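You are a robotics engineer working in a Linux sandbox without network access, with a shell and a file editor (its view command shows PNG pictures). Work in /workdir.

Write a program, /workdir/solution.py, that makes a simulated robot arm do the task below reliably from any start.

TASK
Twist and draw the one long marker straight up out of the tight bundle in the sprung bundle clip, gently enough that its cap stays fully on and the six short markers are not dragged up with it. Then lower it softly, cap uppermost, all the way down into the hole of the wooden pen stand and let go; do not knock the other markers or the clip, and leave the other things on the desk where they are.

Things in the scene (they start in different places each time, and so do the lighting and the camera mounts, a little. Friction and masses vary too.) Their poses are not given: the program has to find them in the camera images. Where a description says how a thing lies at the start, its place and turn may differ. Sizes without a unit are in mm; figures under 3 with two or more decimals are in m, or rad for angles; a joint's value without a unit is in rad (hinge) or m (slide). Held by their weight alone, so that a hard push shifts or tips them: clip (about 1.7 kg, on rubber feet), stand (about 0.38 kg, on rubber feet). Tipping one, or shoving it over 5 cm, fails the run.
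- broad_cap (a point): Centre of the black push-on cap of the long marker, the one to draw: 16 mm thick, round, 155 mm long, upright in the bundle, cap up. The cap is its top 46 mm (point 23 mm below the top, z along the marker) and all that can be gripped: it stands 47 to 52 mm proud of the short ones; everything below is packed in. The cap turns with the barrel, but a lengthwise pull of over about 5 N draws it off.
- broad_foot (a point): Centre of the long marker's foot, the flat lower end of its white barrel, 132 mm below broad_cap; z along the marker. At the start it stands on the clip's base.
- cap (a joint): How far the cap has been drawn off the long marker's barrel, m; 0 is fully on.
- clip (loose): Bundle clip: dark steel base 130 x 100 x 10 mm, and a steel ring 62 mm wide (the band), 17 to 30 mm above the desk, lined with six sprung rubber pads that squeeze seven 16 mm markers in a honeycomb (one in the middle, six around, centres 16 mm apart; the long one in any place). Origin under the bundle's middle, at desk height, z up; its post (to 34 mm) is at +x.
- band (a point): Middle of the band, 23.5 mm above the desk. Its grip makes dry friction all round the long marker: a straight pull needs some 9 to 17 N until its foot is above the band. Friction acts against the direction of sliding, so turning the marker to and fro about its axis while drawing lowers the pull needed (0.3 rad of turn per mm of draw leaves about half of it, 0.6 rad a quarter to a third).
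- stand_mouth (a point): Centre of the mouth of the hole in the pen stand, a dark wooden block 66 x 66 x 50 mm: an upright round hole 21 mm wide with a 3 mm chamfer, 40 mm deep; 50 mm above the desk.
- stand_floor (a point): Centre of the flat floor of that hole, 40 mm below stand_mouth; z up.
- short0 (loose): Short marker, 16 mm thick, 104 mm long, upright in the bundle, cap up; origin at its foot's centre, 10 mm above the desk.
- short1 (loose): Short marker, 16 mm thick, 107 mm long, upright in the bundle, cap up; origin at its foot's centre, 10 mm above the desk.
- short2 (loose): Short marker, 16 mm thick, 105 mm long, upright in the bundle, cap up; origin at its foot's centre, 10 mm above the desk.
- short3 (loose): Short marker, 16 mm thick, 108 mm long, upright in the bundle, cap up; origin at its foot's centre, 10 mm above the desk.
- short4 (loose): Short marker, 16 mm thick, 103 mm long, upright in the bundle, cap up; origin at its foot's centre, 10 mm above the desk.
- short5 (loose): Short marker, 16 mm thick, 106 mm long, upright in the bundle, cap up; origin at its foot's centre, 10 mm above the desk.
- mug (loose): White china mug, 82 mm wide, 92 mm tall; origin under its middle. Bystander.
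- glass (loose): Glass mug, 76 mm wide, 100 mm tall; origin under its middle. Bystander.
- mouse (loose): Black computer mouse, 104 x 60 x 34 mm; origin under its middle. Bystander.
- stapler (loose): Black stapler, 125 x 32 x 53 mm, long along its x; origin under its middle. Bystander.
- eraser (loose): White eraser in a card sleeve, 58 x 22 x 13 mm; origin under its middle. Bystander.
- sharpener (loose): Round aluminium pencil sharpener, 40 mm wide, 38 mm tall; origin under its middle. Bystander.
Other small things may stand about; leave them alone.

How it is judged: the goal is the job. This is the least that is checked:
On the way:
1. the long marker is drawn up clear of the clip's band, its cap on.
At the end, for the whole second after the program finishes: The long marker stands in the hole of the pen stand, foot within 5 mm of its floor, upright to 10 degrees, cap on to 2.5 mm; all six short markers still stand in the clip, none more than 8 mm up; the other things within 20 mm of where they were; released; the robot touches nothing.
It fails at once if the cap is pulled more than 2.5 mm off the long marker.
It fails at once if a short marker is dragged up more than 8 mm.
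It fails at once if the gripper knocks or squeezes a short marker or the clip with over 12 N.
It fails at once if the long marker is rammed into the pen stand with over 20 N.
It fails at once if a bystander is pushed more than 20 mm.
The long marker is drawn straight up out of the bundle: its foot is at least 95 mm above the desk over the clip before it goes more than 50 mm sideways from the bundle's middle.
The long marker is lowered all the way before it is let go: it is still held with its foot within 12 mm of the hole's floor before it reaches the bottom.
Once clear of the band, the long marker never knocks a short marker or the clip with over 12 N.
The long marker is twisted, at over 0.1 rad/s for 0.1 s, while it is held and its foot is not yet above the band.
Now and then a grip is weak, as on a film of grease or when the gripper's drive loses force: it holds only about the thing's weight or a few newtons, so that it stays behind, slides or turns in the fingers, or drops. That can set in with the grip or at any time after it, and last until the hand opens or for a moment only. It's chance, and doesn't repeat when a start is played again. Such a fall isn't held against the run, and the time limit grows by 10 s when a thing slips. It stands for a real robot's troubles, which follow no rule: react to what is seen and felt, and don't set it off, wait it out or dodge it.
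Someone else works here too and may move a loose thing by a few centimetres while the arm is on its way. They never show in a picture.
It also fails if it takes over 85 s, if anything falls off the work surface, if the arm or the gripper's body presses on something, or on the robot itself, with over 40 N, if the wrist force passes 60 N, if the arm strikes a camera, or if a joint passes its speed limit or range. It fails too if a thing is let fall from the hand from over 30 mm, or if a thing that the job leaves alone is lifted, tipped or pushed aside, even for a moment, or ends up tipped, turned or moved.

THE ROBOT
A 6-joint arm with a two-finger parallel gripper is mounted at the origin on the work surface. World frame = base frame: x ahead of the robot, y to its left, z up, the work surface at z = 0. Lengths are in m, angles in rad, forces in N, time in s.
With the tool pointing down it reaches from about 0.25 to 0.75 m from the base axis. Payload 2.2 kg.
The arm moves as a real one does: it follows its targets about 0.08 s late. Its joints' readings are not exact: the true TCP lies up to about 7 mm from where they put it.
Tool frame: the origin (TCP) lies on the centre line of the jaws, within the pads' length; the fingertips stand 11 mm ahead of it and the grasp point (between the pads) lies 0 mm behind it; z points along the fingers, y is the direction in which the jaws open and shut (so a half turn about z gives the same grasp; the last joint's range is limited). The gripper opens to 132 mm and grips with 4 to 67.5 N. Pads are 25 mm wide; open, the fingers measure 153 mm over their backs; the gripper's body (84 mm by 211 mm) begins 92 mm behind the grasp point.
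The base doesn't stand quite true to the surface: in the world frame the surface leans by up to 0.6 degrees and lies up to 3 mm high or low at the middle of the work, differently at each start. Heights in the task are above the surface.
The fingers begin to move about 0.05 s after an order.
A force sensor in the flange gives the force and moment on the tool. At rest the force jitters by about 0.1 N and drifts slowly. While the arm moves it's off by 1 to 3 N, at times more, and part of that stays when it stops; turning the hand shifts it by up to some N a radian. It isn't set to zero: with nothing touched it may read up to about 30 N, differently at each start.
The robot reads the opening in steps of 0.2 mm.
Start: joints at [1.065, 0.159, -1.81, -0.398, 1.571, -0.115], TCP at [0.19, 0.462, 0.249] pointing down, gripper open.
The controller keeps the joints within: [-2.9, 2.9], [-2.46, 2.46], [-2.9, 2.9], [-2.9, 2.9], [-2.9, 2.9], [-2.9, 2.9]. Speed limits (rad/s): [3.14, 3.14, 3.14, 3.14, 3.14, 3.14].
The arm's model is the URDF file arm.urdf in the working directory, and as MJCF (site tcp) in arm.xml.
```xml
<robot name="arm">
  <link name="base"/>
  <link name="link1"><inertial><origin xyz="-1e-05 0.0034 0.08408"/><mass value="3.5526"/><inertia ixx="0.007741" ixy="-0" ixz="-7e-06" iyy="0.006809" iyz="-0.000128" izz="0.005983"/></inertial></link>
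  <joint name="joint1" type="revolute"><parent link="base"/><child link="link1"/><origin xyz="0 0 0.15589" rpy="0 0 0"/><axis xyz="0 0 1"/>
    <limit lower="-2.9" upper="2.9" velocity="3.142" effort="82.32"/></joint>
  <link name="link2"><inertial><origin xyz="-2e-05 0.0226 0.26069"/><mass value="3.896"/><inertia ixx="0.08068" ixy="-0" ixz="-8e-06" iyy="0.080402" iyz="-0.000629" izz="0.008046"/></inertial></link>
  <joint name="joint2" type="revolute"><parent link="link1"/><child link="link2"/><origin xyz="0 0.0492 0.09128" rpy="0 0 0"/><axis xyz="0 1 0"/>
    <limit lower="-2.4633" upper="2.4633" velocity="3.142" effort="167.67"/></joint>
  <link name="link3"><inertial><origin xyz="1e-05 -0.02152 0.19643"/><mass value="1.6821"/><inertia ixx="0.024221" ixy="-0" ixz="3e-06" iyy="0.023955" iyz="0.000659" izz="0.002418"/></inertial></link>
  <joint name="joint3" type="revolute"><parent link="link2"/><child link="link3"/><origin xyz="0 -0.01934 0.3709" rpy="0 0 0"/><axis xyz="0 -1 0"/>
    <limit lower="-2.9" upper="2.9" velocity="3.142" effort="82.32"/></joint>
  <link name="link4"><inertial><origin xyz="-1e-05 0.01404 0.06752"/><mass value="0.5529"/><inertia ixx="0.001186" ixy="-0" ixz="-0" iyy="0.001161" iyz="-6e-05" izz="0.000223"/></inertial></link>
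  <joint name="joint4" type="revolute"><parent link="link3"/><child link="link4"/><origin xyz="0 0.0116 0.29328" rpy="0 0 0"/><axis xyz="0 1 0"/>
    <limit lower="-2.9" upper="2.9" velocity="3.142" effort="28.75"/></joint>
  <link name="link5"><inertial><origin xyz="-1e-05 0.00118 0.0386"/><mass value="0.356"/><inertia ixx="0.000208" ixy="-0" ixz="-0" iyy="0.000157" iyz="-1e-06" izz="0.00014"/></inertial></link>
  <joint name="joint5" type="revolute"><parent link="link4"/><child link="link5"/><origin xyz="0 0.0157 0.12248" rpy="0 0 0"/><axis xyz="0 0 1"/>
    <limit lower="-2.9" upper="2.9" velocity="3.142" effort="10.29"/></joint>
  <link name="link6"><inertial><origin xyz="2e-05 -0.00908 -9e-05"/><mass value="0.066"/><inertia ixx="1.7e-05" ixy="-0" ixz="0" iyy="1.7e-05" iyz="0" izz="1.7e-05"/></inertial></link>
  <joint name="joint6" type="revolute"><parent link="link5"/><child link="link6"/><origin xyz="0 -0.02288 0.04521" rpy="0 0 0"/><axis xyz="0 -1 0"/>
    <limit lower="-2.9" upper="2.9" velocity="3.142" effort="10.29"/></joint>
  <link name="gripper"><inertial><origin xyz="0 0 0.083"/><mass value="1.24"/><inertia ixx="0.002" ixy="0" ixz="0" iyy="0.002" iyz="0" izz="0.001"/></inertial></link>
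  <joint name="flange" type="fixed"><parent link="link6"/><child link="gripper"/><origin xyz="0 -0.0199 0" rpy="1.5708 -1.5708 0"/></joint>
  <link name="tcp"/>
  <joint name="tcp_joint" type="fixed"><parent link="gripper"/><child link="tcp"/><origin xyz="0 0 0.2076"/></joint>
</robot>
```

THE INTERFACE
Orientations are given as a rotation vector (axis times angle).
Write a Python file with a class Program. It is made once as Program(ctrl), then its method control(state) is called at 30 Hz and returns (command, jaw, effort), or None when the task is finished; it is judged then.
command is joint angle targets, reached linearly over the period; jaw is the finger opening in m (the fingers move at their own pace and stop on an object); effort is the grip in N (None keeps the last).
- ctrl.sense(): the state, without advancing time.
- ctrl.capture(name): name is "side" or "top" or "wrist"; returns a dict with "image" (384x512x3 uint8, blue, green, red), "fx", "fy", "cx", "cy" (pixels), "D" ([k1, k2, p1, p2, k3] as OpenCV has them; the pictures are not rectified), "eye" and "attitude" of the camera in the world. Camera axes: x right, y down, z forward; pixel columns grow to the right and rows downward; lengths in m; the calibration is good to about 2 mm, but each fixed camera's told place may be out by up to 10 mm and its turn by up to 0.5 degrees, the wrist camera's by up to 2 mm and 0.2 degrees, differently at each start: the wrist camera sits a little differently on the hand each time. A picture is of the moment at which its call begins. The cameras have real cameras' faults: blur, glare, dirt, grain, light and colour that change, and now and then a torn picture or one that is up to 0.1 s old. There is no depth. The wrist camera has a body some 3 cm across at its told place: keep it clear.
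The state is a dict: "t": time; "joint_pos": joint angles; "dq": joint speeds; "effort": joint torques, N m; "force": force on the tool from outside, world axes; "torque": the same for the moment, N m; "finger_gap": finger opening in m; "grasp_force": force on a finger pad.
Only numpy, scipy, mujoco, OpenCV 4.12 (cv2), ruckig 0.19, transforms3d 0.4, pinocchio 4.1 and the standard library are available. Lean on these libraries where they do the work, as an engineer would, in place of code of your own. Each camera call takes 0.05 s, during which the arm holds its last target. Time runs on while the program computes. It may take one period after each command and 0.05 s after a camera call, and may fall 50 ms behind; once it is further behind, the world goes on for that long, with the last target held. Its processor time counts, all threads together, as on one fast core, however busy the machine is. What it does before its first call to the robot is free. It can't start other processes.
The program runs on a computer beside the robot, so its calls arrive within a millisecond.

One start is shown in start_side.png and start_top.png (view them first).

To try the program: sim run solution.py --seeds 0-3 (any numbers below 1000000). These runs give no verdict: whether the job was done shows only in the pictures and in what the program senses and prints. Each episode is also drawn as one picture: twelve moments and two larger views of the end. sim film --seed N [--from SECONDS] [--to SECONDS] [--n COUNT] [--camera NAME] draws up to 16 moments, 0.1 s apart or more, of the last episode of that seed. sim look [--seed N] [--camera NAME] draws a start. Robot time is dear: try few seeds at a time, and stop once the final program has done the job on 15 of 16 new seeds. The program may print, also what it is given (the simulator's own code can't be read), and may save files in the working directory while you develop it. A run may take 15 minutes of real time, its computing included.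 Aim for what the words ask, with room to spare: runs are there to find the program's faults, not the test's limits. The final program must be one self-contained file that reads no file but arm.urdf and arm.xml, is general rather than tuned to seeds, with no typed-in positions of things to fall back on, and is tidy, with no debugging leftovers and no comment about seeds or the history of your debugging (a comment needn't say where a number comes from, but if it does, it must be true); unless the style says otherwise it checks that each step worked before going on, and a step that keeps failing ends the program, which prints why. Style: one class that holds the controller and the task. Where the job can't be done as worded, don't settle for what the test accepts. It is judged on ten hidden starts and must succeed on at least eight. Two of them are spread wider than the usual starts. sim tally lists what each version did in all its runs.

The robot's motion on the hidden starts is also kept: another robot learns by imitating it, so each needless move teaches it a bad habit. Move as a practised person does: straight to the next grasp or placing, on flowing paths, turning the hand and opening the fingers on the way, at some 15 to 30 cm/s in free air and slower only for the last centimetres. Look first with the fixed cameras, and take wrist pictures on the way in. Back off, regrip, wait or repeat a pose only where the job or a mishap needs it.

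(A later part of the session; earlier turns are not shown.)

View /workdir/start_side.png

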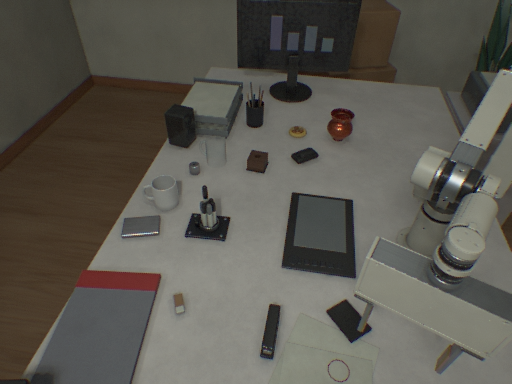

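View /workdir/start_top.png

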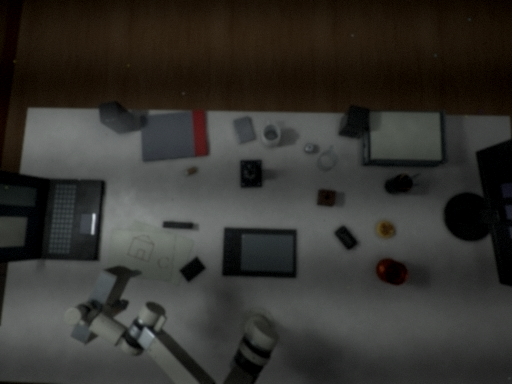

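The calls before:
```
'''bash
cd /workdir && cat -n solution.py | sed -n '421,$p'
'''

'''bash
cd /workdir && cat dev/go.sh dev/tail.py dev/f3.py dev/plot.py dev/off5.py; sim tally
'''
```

```text
   421	        pose[:3] = foot - self.foot(pose)
   422	        return pose
   423	
   424	    def pushed(self, forces):
   425	        """Add the present upward force to a record; give its rise over the recent level."""
   426	        forces.append(self.state["force"][2])
   427	        return forces[-1] - np.median(forces[-20:])
   428	
   429	    def command(self):
   430	        self.q = self.ik(self.pose, self.q)
   431	        return self.q.copy(), self.jaw, GRIP
   432	
   433	    def halt(self, pose):
   434	        """Make the given pose the hand's target, at rest."""
   435	        self.pose = self.plan.current_position = pose
   436	        self.plan.current_velocity = self.plan.current_acceleration = np.zeros(5)
   437	
   438	    def distance(self, goal):
   439	        return np.abs((goal - self.pose) * [1, 1, 1, 0.1, 0.1]).max()
   440	
   441	    def toward(self, goal, climb=0.2, speed=0.28):
   442	        """One period of a smooth move to a goal that may change under way; the height keeps its own pace."""
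   443	        way = np.abs(goal[:2] - self.pose[:2]) + 1e-6
   444	        self.plan.max_velocity = [*(speed * np.maximum(way / np.linalg.norm(way), 0.3)), climb, 1.8, 1.0]
   445	        self.plan.target_position = goal.round(7)
   446	        together, alone = ruckig.Synchronization.Time, ruckig.Synchronization.No
   447	        try:
   448	            self.plan.per_dof_synchronization = [together, together, alone, together, together]
   449	            self.otg.calculate(self.plan, self.path)
   450	        except ruckig.RuckigError:      # ruckig cannot always synchronise a vanishingly small move
   451	            self.plan.per_dof_synchronization = [alone] * 5
   452	            self.otg.calculate(self.plan, self.path)
   453	        haste = np.abs(self.ik(np.array(self.path.at_time(DT)[0]), self.q) - self.q).max() / (JOINT_SPEED * DT)
   454	        now = np.round(self.path.at_time(DT / max(haste, 1)), 7)
   455	        self.plan.current_position, self.plan.current_velocity, self.plan.current_acceleration = now
   456	        self.pose = now[0]
   457	        return self.command()
   458	
   459	    def move(self, goal, within=1e-4, climb=0.2):
   460	        while self.distance(goal) > within:
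   461	            yield self.toward(goal, climb)
   462	
   463	    def wait(self, seconds):
   464	        goal = self.pose.copy()
   465	        for _ in range(round(seconds / DT)):
   466	            yield self.toward(goal)
   467	
   468	    def feel_down(self, goal, heights, speeds):
   469	        """Descend, at speeds set by the height above the goal, until something is touched."""
   470	        forces = []
   471	        while self.pose[2] > goal[2] + 1e-4 and self.pushed(forces) < TOUCH:
   472	            yield self.toward(goal, np.interp(self.pose[2] - goal[2], heights, speeds))
   473	        self.halt(np.r_[self.pose[:2], self.tcp()[2], self.pose[3:]])
   474	        yield self.command()
   475	
   476	    # ------------------------------------------------------------------ shapes
   477	
   478	    def build_shapes(self):
   479	        """Convex bodies as point sets; a look is a list of bodies with their shades, drawn in order."""
   480	        self.plate = self.box((-0.0645, 0.0645), (-0.0495, 0.0495), (0.002, 0.009))
   481	        self.screws = [self.lathe((0.004, 0.011)) + [x, y, 0] for x in (-0.05, 0.05) for y in (-0.037, 0.037)]
   482	        self.bundle = self.lathe((0.036, 0.017), (0.031, SHORT_TOP), (0.029, PLATE_TOP + TO_FOOT + HALF_CAP))
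   483	        # The bundle is 5 mm off the plate's centre, and the plate does not tell which way: two honeycombs.
   484	        honeycomb = np.vstack([np.zeros(3), self.lathe((2 * RADIUS, 0), n=6)])
   485	        self.slots = np.vstack([honeycomb + [x, 0, PLATE_TOP] for x in (-0.005, 0.005)])
   486	        self.cap = self.lathe((0.0078, -HALF_CAP), (0.0078, 0.013), (0.0072, 0.019), (0.006, HALF_CAP), n=24)
   487	        barrel = self.lathe((RADIUS, -HALF_CAP), (0.0078, -TO_RING), n=24)
   488	        self.held_cap, self.held_barrel = (body[:, [2, 0, 1]] * [-1, 1, 1] for body in (self.cap, barrel))
   489	        self.short_parts = self.lathe((RADIUS, 0.02), (RADIUS, 0.07)), self.lathe((0.0075, 0.07), (0.0075, 0.104))
   490	        self.long_parts = self.lathe((RADIUS, 0.02), (RADIUS, TO_FOOT - HALF_CAP)), self.cap + [0, 0, TO_FOOT]
   491	        block = self.box((-0.033, 0.033), (-0.033, 0.033), (0.003, MOUTH))
   492	        sole = self.box((-0.036, 0.036), (-0.036, 0.036), (0, 0.003))
   493	        self.stand_parts = [(block, 1), (sole, 1)]
   494	        self.stand_look = [(sole, 0.1), (block, 0.25), (self.lathe((0.011, MOUTH)), 0)]
   495	        self.clip_look = [(self.plate, 0), (self.lathe((0.022, 0.03), (0.022, 0.08)), 0.8),
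   496	                          (self.lathe((0.022, 0.085), (0.022, 0.115)), 0.1)]
   497	
   498	    @staticmethod
   499	    def box(xs, ys, zs):
   500	        return np.array([[x, y, z] for x in xs for y in ys for z in zs])
   501	
   502	    @staticmethod
   503	    def lathe(*profile, n=12):
   504	        a = np.linspace(0, 2 * np.pi, n, endpoint=False)
   505	        return np.vstack([np.c_[r * np.cos(a), r * np.sin(a), np.full(n, z)] for r, z in profile])
   506	
   507	    @staticmethod
   508	    def place(points, pose):
   509	        """The points of a body at one pose, or at each of many."""
   510	        x, y, z, yaw = (pose[..., i, None] for i in range(4))
   511	        c, s = np.cos(yaw), np.sin(yaw)
   512	        px, py, pz = points.T
   513	        return np.stack([x + c * px - s * py, y + s * px + c * py, z + pz], -1)
   514	
   515	    @staticmethod
   516	    def grid(*steps):
   517	        return np.stack(np.meshgrid(*steps, indexing="ij"), -1).reshape(-1, len(steps))
   518	
   519	    # ------------------------------------------------------------------ finding things
   520	
   521	    def search(self, top, side, look, width, period, wooden):
   522	        """Find a dark thing anywhere within reach with the two fixed cameras; give a merit and its pose."""
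   523	        def merit(found):
   524	            return found.score + (min(found.red, 0.2) if wooden else 0)
   525	
   526	        spots = [p for p in self.dark_spots(top, width, 0.02) if 0.2 < np.hypot(*p) < 0.82][:24]
   527	        yaws = np.arange(0, period, np.pi / 8)
   528	        best = 0, None
   529	        for rough in sorted((self.match(top, look, np.r_[p, 0, 0], 0.015, yaws) for p in spots), key=merit)[-4:]:
   530	            above = self.match(top, look, rough.pose, 0.008, (-0.2, -0.1, 0, 0.1, 0.2))
   531	            aside = self.match(side, look, above.pose, 0.035, (-0.12, 0, 0.12))
   532	            if merit(above) + merit(aside) > 2 * best[0]:
   533	                best = (merit(above) + merit(aside)) / 2, (above.pose + aside.pose) / 2
   534	        return best
   535	
   536	    def calibrate(self, v):
   537	        """Correct the wrist camera's place on the hand by where it sees the tan finger pads."""
   538	        local = self.from_hand(v)
   539	        local.free = np.ones_like(v.free)
   540	        local.free[HAND_ROW:] = 0
   541	        faces = v.gap / 2 + np.array([0, 0.0045])
   542	        pads = [(self.box((0.0082, -0.0464), (-0.011, 0.0088), side * faces), 1) for side in (-1, 1)]
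   543	        blue = v.colour[..., 0] / v.colour[..., 2]
   544	        shift, seen = self.fit(local, blue, pads, np.zeros(4), (0.0005, 0.002, 0.002, 0), (7, 5, 3, 2), strong=0.08)
   545	        if seen > 0.4:
   546	            self.mount = -shift[[1, 2, 0]]
   547	
   548	    def see_clip(self, v, reach):
   549	        """The pose of the clip's plate, first by its screws, which no shadow mimics, then by its outline too."""
   550	        pose = self.match(v, self.clip_look, self.clip, reach, (-0.1, 0, 0.1)).pose
   551	        v = self.hiding(v, self.pixels(v, self.place(self.bundle, pose)))
   552	        screws = [(screw, -1) for screw in self.screws]
   553	        pose, _ = self.fit(v, v.gray, screws, pose, (0.004, 0.004, 0.004, 0.06), (6, 4, 2))
   554	        return self.fit(v, v.gray, [(self.plate, 1)] + screws, pose, (0.02, 0.02, 0.01, 0.2), (1.5, 1.5))
   555	
   556	    def rate_slots(self, v):
   557	        """Evidence for the long marker in each slot, and where its cap would then be.
   558	
   559	        The evidence is the likeness of a drawing of the whole bundle, plus the sharpness of the cap's outline."""
   560	        feet = self.place(self.slots, self.clip)
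   561	        shorts, longs = ([[self.pixels(v, part + foot) for part in parts] for foot in feet]
   562	                         for parts in (self.short_parts, self.long_parts))
   563	        extent = np.vstack([part for marker in longs for part in marker])
   564	        low = np.floor(extent.min(0)).astype(int) - 8
   565	        size = tuple(np.ceil(extent.max(0)).astype(int) + 9 - low)
   566	        shade, free = (cv2.warpAffine(a, np.c_[np.eye(2), -low], size) for a in (np.log(v.gray), v.free))
   567	        mask = np.zeros_like(free)
   568	        self.paint(mask, extent - low, 1)
   569	        mask = (mask & free) > 0
   570	        scores, caps = np.zeros(len(feet)), feet + [0, 0, TO_FOOT]
   571	        if mask.sum() < 500:
   572	            return scores, caps
   573	        ground = np.ones_like(shade)
   574	        self.paint(ground, self.pixels(v, self.place(self.plate, self.clip)) - low, 0)
   575	        far_first = np.argsort(-np.linalg.norm(feet - v.eye, axis=1))
   576	        gx, gy = cv2.Sobel(shade, -1, 1, 0, scale=1 / 8), cv2.Sobel(shade, -1, 0, 1, scale=1 / 8)
   577	        rough = np.minimum(cv2.magnitude(gx, gy) / 0.1, 1)
   578	        shifts = self.grid(np.arange(-4, 5), np.arange(-4, 5))
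   579	        for i, cap in enumerate(caps):
   580	            drawing = ground.copy()
   581	            for j in far_first[far_first // 7 == i // 7]:
   582	                barrel, lid = longs[j] if j == i else shorts[j]
   583	                self.paint(drawing, barrel - low, 1)
   584	                self.paint(drawing, lid - low, 0 if j == i else 0.15)
   585	            likeness = np.corrcoef(cv2.blur(drawing, (3, 3))[mask], shade[mask])[0, 1]
   586	            points, normals = self.outline(v, self.cap, np.r_[cap, 0])
   587	            at = shifts[:, None] + self.pixels(v, points + cap) - low
   588	            rise = self.sample(gx, at) * normals[:, 0] + self.sample(gy, at) * normals[:, 1]
   589	            sharp = np.minimum(np.maximum(rise, -0.3 * rise) / 0.1, 1).mean(1)
   590	            sharp -= 0.5 * self.sample(rough, at - 4 * normals).mean(1) + 0.003 * (shifts ** 2).sum(1)
   591	            scores[i] = 2 * np.nan_to_num(likeness) + sharp.max()
   592	            caps[i] = self.on_level(v, self.pixels(v, cap) + shifts[sharp.argmax()], cap[2])
   593	        return scores, caps
   594	
   595	    def see_stand(self, v, reach):
   596	        if self.held is not None:
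   597	            v = self.hiding(v, self.pixels(self.from_hand(v), self.place(self.held_barrel * [1.1, 1.6, 1.6], self.held)))
   598	        pose = self.match(v, self.stand_look, self.stand, reach, (-0.15, 0, 0.15)).pose
   599	        shade = v.colour[..., 0] ** 2 / v.colour[..., 2]      # brown is darker in this than a shadow is
   600	        fits = [self.fit(v, shade, self.stand_parts, start, (0.02, 0.02, 0.003, 0.2), (6, 3, 2, 2))
   601	                for start in (pose, np.r_[pose[:3], self.stand[3]], self.stand)]
   602	        return max(fits, key=lambda found: found[1])
   603	
   604	    def see_cap_in_hand(self, v, direction, steps):
   605	        """Update the held marker's place, along one direction, from the two ends of its cap."""
   606	        tries = self.held + np.outer(steps, [*direction, 0, 0])
   607	        pose, seen = self.scan(self.from_hand(v), self.held_cap, 1, tries, lambda down: np.abs(down) > 0.6)
   608	        if seen > 0.3:
   609	            self.held = pose
   610	
   611	    def see_slide(self, v):
   612	        self.see_cap_in_hand(v, (np.cos(self.held[3]), np.sin(self.held[3])), np.arange(-0.01, 0.03, 0.0005))
   613	
   614	    def see_foot(self, v, reach):
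   615	        """Update how the marker leans in the fingers, from the black ring near its foot."""
   616	        tries = self.held + np.outer(np.arange(-reach, reach, 0.002), [0, 0, 0, 1])
   617	        pose, seen = self.scan(self.from_hand(v), self.held_barrel, -1, tries, lambda down: down < -0.55, depth=6)
   618	        if seen > 0.3:
   619	            self.held = pose
   620	        return seen > 0.3
   621	
   622	    def stands_in_hole(self, v):
   623	        """Whether, at some lean that the hole allows, a white barrel rises out of the block and ends in a dark cap."""
   624	        floor = self.stand[:3] + [0, 0, FLOOR]
   625	        lean = np.linspace(-0.14, 0.14, 15)
   626	        axes = self.grid(lean, lean, [1])[:, None]
   627	        barrel, cap = (self.sample(v.gray, self.pixels(v, floor + axes * np.linspace(*span, 6)[:, None]))
   628	                       for span in ((0.04, 0.06), (0.115, 0.145)))
   629	        rim = self.pixels(v, self.place(self.lathe((0.022, MOUTH)), self.stand))
   630	        if not ((rim > 0) & (rim < (v.gray.shape[1], HAND_ROW))).all(1).any():
   631	            return False
   632	        wood = np.median(self.sample(v.gray, rim[None]))
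   633	        return (barrel.min(1) / np.maximum(np.median(cap, axis=1), wood)).max() > 1.15
   634	
   635	    def see_lying(self, v):
   636	        """The best pose for the marker lying on the desk, with x from its cap to its foot, and its rating."""
   637	        z = (self.clip[2] + self.stand[2]) / 2 + RADIUS
   638	        v = self.hiding(v, self.pixels(v, self.place(self.bundle, self.clip)))
   639	        tries = self.grid([-0.008, 0, 0.008], [-0.008, 0, 0.008], [0], np.arange(0, 2 * np.pi, np.pi / 36))
   640	        rough = []
   641	        for spot in self.dark_spots(v, 0.024, z)[:50]:
   642	            poses = np.r_[spot, z, 0] + tries
   643	            ratings = self.rate_lying(v, poses)
   644	            rough.append((poses[ratings.argmax()], ratings.max()))
   645	        rough.sort(key=lambda found: -found[1])
   646	        return max((self.refine_lying(v, pose, 0.01) for pose, _ in rough[:5]), key=lambda found: found[1], default=(None, 0))
   647	
   648	    def refine_lying(self, v, pose, reach):
   649	        for span, turn in ((reach, 0.12), (0.003, 0.03)):
   650	            steps = np.linspace(-1, 1, 9)
   651	            poses = pose + self.grid(span * steps, span * steps, [0], turn * steps)
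   652	            ratings = self.rate_lying(v, poses)
   653	            pose = poses[ratings > ratings.max() - 0.05].mean(0)
   654	        return pose, ratings.max()
   655	
   656	    def rate_lying(self, v, poses):
   657	        """How much the picture shows, at each pose, a dark cap that ends at an even pale barrel with two sides."""
   658	        along = np.r_[-0.028, np.linspace(-0.017, 0.019, 4), np.linspace(0.027, 0.117, 8)]
   659	        across = np.array([-12, -9, -5, 0, 5, 9, 12]) / 1000
   660	        at = self.pixels(v, self.place(self.grid(along, across, [0]), poses))
   661	        shade = np.log(self.sample(v.brightest, at) + 1).reshape(len(poses), len(along), len(across))
   662	        shown = self.sample(v.free, at).reshape(shade.shape).min(2)
   663	        beyond, cap, barrel = shade[:, 0], shade[:, 1:5], shade[:, 5:]
   664	        step = np.clip((barrel[:, 0, 2:5].mean(1) - cap[:, :, 2:5].mean(2).max(1)) / 0.6, 0, 1)
   665	        cap_end = np.clip((beyond[:, 3] - cap[:, 0, 3]) / 0.6, 0, 1)
   666	        cap_sides = np.clip((cap[:, :, [0, 6]] - cap[:, :, [2, 4]]) / 0.6, 0, 1).mean(1).min(1)
   667	        sides = np.minimum(*(np.clip(np.ptp(half, axis=2) / 0.15, 0, 1).mean(1) for half in (barrel[:, :, :4], barrel[:, :, 3:])))
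   668	        uneven = np.clip(np.abs(np.diff(barrel[:, :, 2:5], axis=1)) / 0.2, 0, 1).mean((1, 2))
   669	        skew = np.clip(np.abs(cap[:, :, 1] - cap[:, :, 5]), 0, 1).mean(1)
   670	        return step * (1 + 0.5 * cap_end + cap_sides + 2 * sides - 3 * uneven - 0.3 * skew) * (shown.mean(1) > 0.6) * shown[:, 3]
   671	
   672	    # ------------------------------------------------------------------ picture tools
   673	
   674	    def look(self, name):
   675	        state = self.ctrl.sense() if name == "wrist" else None
   676	        return self.view(self.ctrl.capture(name), state)
   677	
   678	    def view(self, shot, state):
   679	        """A picture with its camera; free marks the pixels that the hand does not cover."""
   680	        v = SimpleNamespace(eye=np.array(shot["eye"], float), rot=Rotation.from_rotvec(shot["attitude"]).as_matrix(),
   681	                            f=np.array([shot["fx"], shot["fy"]]), c=np.array([shot["cx"], shot["cy"]]))
   682	        image = shot["image"]
   683	        if np.abs(shot["D"]).max() > 1e-4:
   684	            lens = np.array([[v.f[0], 0, v.c[0]], [0, v.f[1], v.c[1]], [0, 0, 1]])
   685	            image = cv2.undistort(image, lens, np.asarray(shot["D"], float))
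   686	        v.colour = cv2.GaussianBlur(image.astype(np.float32), (0, 0), 0.7) + 6
   687	        v.gray = cv2.cvtColor(v.colour, cv2.COLOR_BGR2GRAY)
   688	        v.free = np.ones(v.gray.shape, np.uint8)
   689	        if state is None:
   690	            return v
   691	        if self.camera is None:
   692	            tcp, hand = self.fk(state["joint_pos"])
   693	            self.camera = hand.T @ (v.eye - tcp), hand.T @ v.rot
   694	        # The hand's pose is taken from the camera's, which also holds for a picture that is late.
   695	        v.hand = v.rot @ self.camera[1].T
   696	        v.tcp, v.gap = v.eye - v.hand @ self.camera[0], state["finger_gap"]
   697	        v.eye += v.hand @ self.mount
   698	        v.brightest = np.maximum(v.colour[..., 0], v.colour[..., 2])
   699	        v.free[HAND_ROW:] = 0
   700	        for side in (-1, 1):
   701	            finger = self.box((-0.015, 0.015), side * (v.gap / 2 + np.array([-0.002, 0.016])), (0.012, -0.09))
   702	            self.paint(v.free, self.pixels(v, finger @ v.hand.T + v.tcp), 0)
   703	        return v
   704	
   705	    @staticmethod
   706	    def from_hand(v):
   707	        """The same view in a frame on the hand: x along the fingers, y across the pads, z from pad to pad."""
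   708	        axes = v.hand[:, [2, 0, 1]]
   709	        return SimpleNamespace(**{**vars(v), "eye": (v.eye - v.tcp) @ axes, "rot": axes.T @ v.rot})
   710	
   711	    def hiding(self, v, corners):
   712	        """The same view with a further part of it marked as covered."""
   713	        v = SimpleNamespace(**{**vars(v), "free": v.free.copy()})
   714	        self.paint(v.free, corners, 0)
   715	        return v
   716	
   717	    @staticmethod
   718	    def pixels(v, points):
   719	        p = (points - v.eye) @ v.rot
   720	        return p[..., :2] / p[..., 2:] * v.f + v.c
   721	
   722	    @staticmethod
   723	    def on_level(v, pixel, z):
   724	        ray = v.rot @ np.r_[(pixel - v.c) / v.f, 1]
   725	        return v.eye + ray * (z - v.eye[2]) / ray[2]
   726	
   727	    @staticmethod
   728	    def paint(image, corners, value):
   729	        cv2.fillConvexPoly(image, cv2.convexHull(np.round(corners * 16).astype(np.int32)), value, cv2.LINE_8, 4)
   730	
   731	    @staticmethod
   732	    def sample(image, at):
   733	        at = at.astype(np.float32)
   734	        return cv2.remap(image, at[..., 0], at[..., 1], cv2.INTER_LINEAR)
   735	
   736	    def dark_spots(self, v, width, z):
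   737	        """Places (x, y) at the given height of dark patches of about the given width, the plainest first."""
   738	        size, shade = v.f[0] / v.eye[2] * width, np.log(v.gray)
   739	        blob = cv2.GaussianBlur(shade, (0, 0), 0.6 * size) - cv2.GaussianBlur(shade, (0, 0), 0.3 * size)
   740	        peaks = blob == cv2.dilate(blob, np.ones((int(0.6 * size) | 1,) * 2))
   741	        rows, cols = np.nonzero(peaks & (blob > 0.03) & (v.free > 0))
   742	        return [self.on_level(v, np.array([cols[i], rows[i]]), z)[:2] for i in np.argsort(-blob[rows, cols])]
   743	
   744	    def match(self, v, look, pose, reach, yaws):
   745	        """Slide drawings of a thing, on a pale desk, over the free pixels around its expected pose.
   746	
   747	        Gives the best correlation, its pose, and how much redder the thing is than its surroundings."""
   748	        def correlate(image, kernel):
   749	            return cv2.matchTemplate(image, kernel, cv2.TM_CCORR)
   750	
   751	        middle = pose[:3] + [0, 0, 0.02]
   752	        scale = v.f[0] / np.linalg.norm(v.eye - middle)
   753	        shrink = min(1.0, 380 / scale)
   754	        rim, slide = int(0.014 * scale * shrink) + 1, int(reach * scale * shrink) + 1
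   755	        drawings = [[self.pixels(v, self.place(body, pose + [0, 0, 0, yaw])) * shrink for body, _ in look] for yaw in yaws]
   756	        extent = np.vstack([np.vstack(drawing) for drawing in drawings])
   757	        low = np.floor(extent.min(0)).astype(int) - rim
   758	        size = np.ceil(extent.max(0)).astype(int) + rim + 1 - low
   759	        if size.max() > 200:
   760	            return SimpleNamespace(score=0, pose=pose, red=0)
   761	        warp, window = np.c_[shrink * np.eye(2), slide - low], tuple(size + 2 * slide)
   762	        patch = cv2.warpAffine(v.colour, warp, window, borderMode=cv2.BORDER_REPLICATE)
   763	        free = cv2.warpAffine(v.free, warp, window).astype(np.float32)
   764	        gray = cv2.cvtColor(patch, cv2.COLOR_BGR2GRAY)
   765	        gray = (gray - gray.mean()) * free
   766	        disc = cv2.getStructuringElement(cv2.MORPH_ELLIPSE, (2 * rim + 1, 2 * rim + 1))
   767	        results = []
   768	        for yaw, drawing in zip(yaws, drawings):
   769	            template = np.ones(size[::-1], np.float32)
   770	            for corners, (_, shade) in zip(drawing, look):
   771	                self.paint(template, corners - low, shade)
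   772	            body = (template < 1).astype(np.float32)
   773	            mask = cv2.dilate(body, disc)
   774	            template = cv2.GaussianBlur(template, (0, 0), 0.8) * mask
   775	            count, t1, t2 = (w.sum() if free.all() else correlate(free, w) for w in (mask, template, template ** 2))
   776	            count = np.maximum(count, 1)
   777	            g1, g2, both = correlate(gray, mask), correlate(gray ** 2, mask), correlate(gray, template)
   778	            spread = np.maximum(g2 - g1 ** 2 / count, 4 * count) * np.maximum(t2 - t1 ** 2 / count, 0.04 * mask.sum())
   779	            _, score, _, at = cv2.minMaxLoc(((both - g1 * t1 / count) / np.sqrt(spread)).astype(np.float32))
   780	            results.append((score, yaw, at, body > 0, mask > body))
   781	        score, yaw, at, body, around = max(results, key=lambda result: result[0])
   782	        patch = patch[at[1]:at[1] + size[1], at[0]:at[0] + size[0]]
   783	        red = patch[..., 2] / patch[..., 1]
   784	        found = self.on_level(v, self.pixels(v, middle) + (np.array(at) - slide) / shrink, middle[2])
   785	        return SimpleNamespace(score=score, pose=np.r_[found[:2], pose[2], pose[3] + yaw],
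   786	                               red=np.log(np.median(red[body]) / np.median(red[around])))
   787	
   788	    def outline(self, v, body, pose, spacing=2.5):
   789	        """Points on a convex body's outline, in its own frame, with their outward normals in the picture."""
   790	        at = self.pixels(v, self.place(body, pose))
   791	        hull = cv2.convexHull(at.astype(np.float32), returnPoints=False)[:, 0]
   792	        hull = np.r_[hull, hull[0]]
   793	        sides = np.diff(at[hull], axis=0)
   794	        lengths = np.linalg.norm(sides, axis=1)
   795	        run = np.r_[0, np.cumsum(lengths)]
   796	        count = int(np.clip(run[-1] / spacing, 4, 600))
   797	        stops = (np.arange(count) + 0.5) * run[-1] / count
   798	        k = np.searchsorted(run, stops) - 1
   799	        part = ((stops - run[k]) / lengths[k])[:, None]
   800	        points = body[hull[k]] * (1 - part) + body[hull[k + 1]] * part
   801	        return points, np.c_[sides[k, 1], -sides[k, 0]] / lengths[k, None]
   802	
   803	    def edges(self, image, at, normals, reach):
   804	        """Offset and relative strength of the steepest rise along each normal."""
   805	        t = np.arange(-reach - 1, reach + 1.01, 0.5)
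   806	        profile = self.sample(image, at[:, None] + t[None, :, None] * normals[:, None])
   807	        rise = (profile[:, 2:] - profile[:, :-2]) / (profile.mean(1, keepdims=True) + 1e-6)
   808	        k = rise[:, 1:-1].argmax(1) + 1
   809	        a, b, c = (rise[np.arange(len(k)), k + j] for j in (-1, 0, 1))
   810	        peak = np.clip(0.5 * (a - c) / np.minimum(a - 2 * b + c, -1e-9), -0.5, 0.5)
   811	        return t[k + 1] + 0.5 * peak, b * ((b >= a) & (b >= c) & (b > 0))
   812	
   813	    def fit(self, v, image, bodies, start, slack, reaches, strong=0.15):
   814	        """Adjust a pose until the outlines of the bodies (sign 1 if dark, -1 if pale) lie on edges.
   815	
   816	        slack is how far each value may be expected to move. Gives the pose, and the share of the
   817	        visible outline that found its edge."""
   818	        pose, prior = start.copy(), np.diag(np.maximum(slack, 1e-6) ** -2.0)
   819	        for reach in reaches:
   820	            outlines = [self.outline(v, body, pose) for body, _ in bodies]
   821	            points = np.vstack([p for p, _ in outlines])
   822	            normals = np.vstack([n * sign for (_, n), (_, sign) in zip(outlines, bodies)])
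   823	            signs = np.concatenate([np.full(len(p), sign) for (p, _), (_, sign) in zip(outlines, bodies)])
   824	            at = self.pixels(v, self.place(points, pose))
   825	            outer = np.ones(len(at), bool)
   826	            for (p, n), (_, sign) in zip(outlines, bodies):
   827	                if sign > 0:        # where dark bodies overlap, only their common outline shows
   828	                    limit = (self.pixels(v, self.place(p, pose)) * n).sum(1)
   829	                    outer &= (signs < 0) | (at @ n.T > limit - 0.5).any(1)
   830	            shown = outer & (self.sample(v.free, at[None])[0] > 0)
   831	            if shown.sum() < max(12, 0.3 * outer.sum()):
   832	                return pose, 0
   833	            points, normals, at = points[shown], normals[shown], at[shown]
   834	            offset, strength = self.edges(image, at, normals, reach)
   835	            jac = ((self.pixels(v, self.place(points, pose + 1e-4 * np.eye(4))) - at) * normals).sum(2).T / 1e-4
   836	            change = np.zeros(4)
   837	            for width in reach * np.array([1, 0.5, 0.3, 0.25, 0.25]):
   838	                weight = np.minimum(strength / strong, 1) / (1 + ((offset - jac @ change) / width) ** 2)
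   839	                change = np.linalg.solve(jac.T @ (jac * weight[:, None]) + prior,
   840	                                         jac.T @ (weight * offset) + prior @ (start - pose))
   841	            pose += change
   842	        return pose, np.mean((np.abs(offset - jac @ change) < 1) & (strength > 0.3 * strong))
   843	
   844	    def scan(self, v, body, sign, tries, facing=None, depth=1.2):
   845	        """Of many poses, the one at which a body's outline shows best, and how well.
   846	
   847	        facing picks outline points by how far their normals point down the picture; the body must keep
   848	        its shade for depth pixels inside the outline."""
   849	        points, normals = self.outline(v, body, tries[len(tries) // 2], 1.5)
   850	        if facing is not None:
   851	            points, normals = points[facing(normals[:, 1])], normals[facing(normals[:, 1])]
   852	        at = self.pixels(v, self.place(points, tries))
   853	        outer = self.sample(v.gray, at + 1.2 * normals)
   854	        inners = np.array([self.sample(v.gray, at - d * normals) for d in np.arange(1.2, depth + 0.1, 1.2)])
   855	        contrast = np.tanh(4 * sign * (outer - inners) / (outer + inners + 1e-6)).min(0)
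   856	        shown = at[len(tries) // 2, :, 1] < HAND_ROW - 8
   857	        score = (contrast * shown).sum(1) / max(shown.sum(), 1)
   858	        return tries[score.argmax()], score.max()
```

```text
#!/bin/bash
cd /workdir; cat solution.py dev/tail.py $3 > dev/logged.py; sim run dev/logged.py --seeds $1 | python dev/ren.py ${2:-run}


import pickle, time
np.set_printoptions(precision=4, suppress=True, linewidth=170)
_P = Program
class _Ctrl:
    def __init__(s, c): s.c = c; s.shots = []
    def sense(s): return s.c.sense()
    def capture(s, n):
        st = s.c.sense(); r = s.c.capture(n); s.shots.append((n, st, r)); return r
class Program(_P):
    def __init__(s, ctrl):
        super().__init__(_Ctrl(ctrl)); s._log = []; s._n = []
    def say(s, *a): print('%.2f' % s.state['t'], *a)
    def see_clip(s, *a): r = super().see_clip(*a); s.say('clip', r[0], '%.2f' % r[1]); return r
    def rate_slots(s, v): r = super().rate_slots(v); s.say('  slot', r[0].argmax(), '%.2f' % np.diff(np.sort(r[0]))[-1]); return r
    def see_stand(s, *a): r = super().see_stand(*a); s.say('stand', r[0], '%.2f' % r[1]); return r
    def search(s, *a, **k): r = super().search(*a, **k); s.say('search', r[1], '%.2f' % r[0], s.mount); return r
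    def scan(s, v, b, sg, tr, *a, **k):
        r = super().scan(v, b, sg, tr, *a, **k); s.say('  slide' if len(tr) == 80 else 'scan %d' % len(tr), r[0], '%.2f' % r[1]); return r
    def see_lying(s, v): r = super().see_lying(v); s.say('lying', *r); return r
    def grasp_for(s, l): r = super().grasp_for(l); s.say('grasp', l, r); return r
    def feel_down(s, *a):
        yield from super().feel_down(*a)
        s.say('DOWN', s.tcp() if s.held is None else s.foot() - s.stand[:3], 'above goal %.4f' % (s.pose[2] - a[0][2]))
    def control(s, st):
        try:
            r = super().control(st)
        except Exception:
            import traceback; print(traceback.format_exc()); r = None
        s._log.append((st, r, s.pose.copy()))
        if r is None:
            tag = '%d' % abs([x for x in s.ctrl.shots if x[0] == 'side'][0][2]['eye'][0] * 1e7)
            pickle.dump(dict(log=s._log, shots=s.ctrl.shots, mount=s.mount, clip=s.clip, stand=s.stand), open(f'data/tmp{tag}.pkl', 'wb'))
            print('TAG', tag)
        return r

_Q = Program
class Program(_Q):
    _f = 0
    def control(s, st):
        r = super().control(st)
        if r is None: return r
        if s._f == 0 and s.held is not None and COND(s, s.foot()): s._f = 1; s.say('FAULT')
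        if s._f == 1:
            if r[1] > 0: s._f = 2
            else: return FAULT(r)
        return r
COND = lambda s, f: np.linalg.norm(f[:2] - s.clip[:2]) > .11; FAULT = lambda r: (r[0], .03, 30)
import sys,pickle;sys.path.insert(0,'.')
from solution import *
P=Program(None)
def panel(t,ys,names,W=1500,H=190):
    im=np.full((H,W,3),255,np.uint8);ys=np.array(ys);lo,hi=ys.min(),ys.max()+1e-9
    X=60+(t-t[0])/(t[-1]-t[0])*(W-70)
    for s in range(int(t[0])+1,int(t[-1])+1):
        x=int(np.interp(s,t,X));cv2.line(im,(x,0),(x,H),(225,)*3);cv2.putText(im,str(s),(x,H-2),0,.35,(90,)*3)
    for f in np.linspace(0,1,5):
        y=int(H-14-f*(H-24));cv2.line(im,(60,y),(W,y),(225,)*3);cv2.putText(im,'%.3g'%(lo+f*(hi-lo)),(2,y+4),0,.4,(0,)*3)
    for i,(y,n) in enumerate(zip(ys,names)):
        c=[(0,0,220),(0,150,0),(220,0,0),(0,0,0)][i]
        cv2.polylines(im,[np.c_[X,H-14-(y-lo)/(hi-lo)*(H-24)].astype(np.int32)],False,c,1,cv2.LINE_AA);cv2.putText(im,n,(70+90*i,14),0,.45,c)
    return im
D=pickle.load(open(f'data/{sys.argv[1]}.pkl','rb'));L=D['log']
if len(sys.argv)>2: L=[l for l in L if float(sys.argv[2])<=l[0]['t']<=float(sys.argv[3])]
t=np.array([l[0]['t'] for l in L]);g=lambda k:np.array([l[0][k] for l in L])
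F=g('force')-g('force')[0];M=g('torque')-g('torque')[0];tcp=np.array([P.fk(q)[0] for q in g('joint_pos')]);cmd=np.array([l[2] for l in L])
vel=np.gradient(tcp,t,axis=0)
cv2.imwrite('pics/plot.png',np.vstack([panel(t,[tcp[:,2],cmd[:,2]],['z','cmd']),panel(t,vel.T,['vx','vy','vz']),panel(t,np.clip((tcp-cmd[:,:3]).T*1e3,-3,3),['ex','ey','ez']),panel(t,[g('joint_pos')[:,5],g('dq')[:,5]],['q6','dq6']),panel(t,F.T,['Fx','Fy','Fz']),panel(t,M.T[2:],['Mz']),panel(t,M.T[:2],['Mx','My']),panel(t,[g('grasp_force'),np.minimum(g('finger_gap')*1e3,60)],['grip','gap'])]))
ims=[]
for n,st,s in D['shots']:
    if n=='wrist' and t[0]-.3<=st['t']<=t[-1]+.3:
        im=s['image'][20:320,130:430].copy();cv2.putText(im,'%.2f'%st['t'],(3,16),0,.6,(0,0,255),2);ims.append(im)
ims+=[ims[0]*0]*(-len(ims)%6);cv2.imwrite('pics/shots.png',np.vstack([np.hstack(ims[i:i+6]) for i in range(0,len(ims),6)]))
import sys,pickle,time,glob;sys.path.insert(0,'.')
exec(open('solution.py').read().replace('wood)).max() > 1.2','wood)).max()'))
np.set_printoptions(precision=3,suppress=True,linewidth=190)
def load(f):
    P=Program(None);D=pickle.load(open(f'data/{f}.pkl','rb'));sh=D['shots'];g=lambda n:[x for x in sh if x[0]==n];W=g('wrist')
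    P.calibrate(P.view(W[0][2],W[0][1]));top,side=P.view(g('top')[0][2],None),P.view(g('side')[0][2],None)
    P.stand=P.search(top,side,P.stand_look,.07,np.pi/2,True)[1];P.clip=P.search(top,side,P.clip_look,.115,np.pi,False)[1]
    return P,W
if __name__=='__main__':
  for f in ('dropB005','dropB006','dropA002','dropA003','run004','run000','run001','run002','run003','run005','run009'):
    P,W=load(f);print(f,P.mount)
    for n,st,s in W[1:6]: P.clip=P.see_clip(P.view(s,st),.045)[0]
    slot=P.view(W[5][2],W[5][1]).tcp[:2]
    for n,st,s in ([W[-3]] if f=='run009' else W[-3:] if 'drop' in f else W[-1:]):
        v=P.view(s,st);t=time.time();r=P.see_lying(v);t=time.time()-t
        sc=P.scan;P.scan=lambda *a:(lambda r:(print('    scan',r),r)[1])(sc(*a))
        if np.linalg.norm(v.tcp[:2]-P.stand[:2])<.06: P.stand=P.see_stand(v,.05)[0]
        print('  lying',r,'%.2f'%t,P.stands_in_hole(v));P.scan=sc
  for f in sorted(glob.glob('data/ex*')):
    D=pickle.load(open(f,'rb'));P=Program(None);P.clip=np.r_[D['clip'][:2],0,D['clip'][2]];P.stand=np.r_[D['stand'][:2],0,D['stand'][2]];P.view(D['log'][0][2],D['log'][0][1]);P.clip=P.see_clip(P.view(D['log'][4][2],D['log'][4][1]),.04)[0];v=P.view(D['log'][7][2],D['log'][7][1]);P.stand=P.see_stand(v,.05)[0];print('empty',P.stands_in_hole(v))
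    print(f,np.array([P.see_lying(P.view(s,st))[1] for n,st,s in D['log']]))
versions 1-6: 40 runs
version 7, dev/logged.py: 2 runs, on seeds 2-3; peak wrist force 7 N, highest fall 31 mm, largest shift of a thing to be left alone 0 mm
version 8, dev/logged.py: 3 runs, on seeds 5-7; peak wrist force 7 N, highest fall 114 mm, largest shift of a thing to be left alone 0 mm
version 9, dev/logged.py: 1 runs, on seeds 10; peak wrist force 7 N, highest fall 0 mm, largest shift of a thing to be left alone 0 mm
version 10, dev/logged.py: 1 runs, on seeds 11; peak wrist force 7 N, highest fall 17 mm, largest shift of a thing to be left alone 0 mm
version 11, dev/logged.py: 3 runs, on seeds 12-14; peak wrist force 20 N, highest fall 129 mm, largest shift of a thing to be left alone 0 mm
version 12, dev/logged.py: 1 runs, on seeds 17; peak wrist force 7 N, highest fall 0 mm, largest shift of a thing to be left alone 0 mm
version 13, dev/logged.py: 3 runs, on seeds 12,15-16; peak wrist force 13 N, highest fall 129 mm, largest shift of a thing to be left alone 0 mm
version 14, dev/logged.py: 4 runs, on seeds 20-23; peak wrist force 7 N, highest fall 0 mm, largest shift of a thing to be left alone 0 mm
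version 15, dev/logged.py: 4 runs, on seeds 21-24; peak wrist force 4 N, highest fall 0 mm, largest shift of a thing to be left alone 0 mm
version 16, dev/logged.py: 1 runs, on seeds 25; peak wrist force 4 N, highest fall 0 mm, largest shift of a thing to be left alone 0 mm
version 17, dev/logged.py: 1 runs, on seeds 26; peak wrist force 7 N, highest fall 28 mm, largest shift of a thing to be left alone 0 mm
version 18, dev/logged.py: 2 runs, on seeds 27-28; peak wrist force 10 N, highest fall 126 mm, largest shift of a thing to be left alone 20 mm
The program as it stands hasn't run.
```

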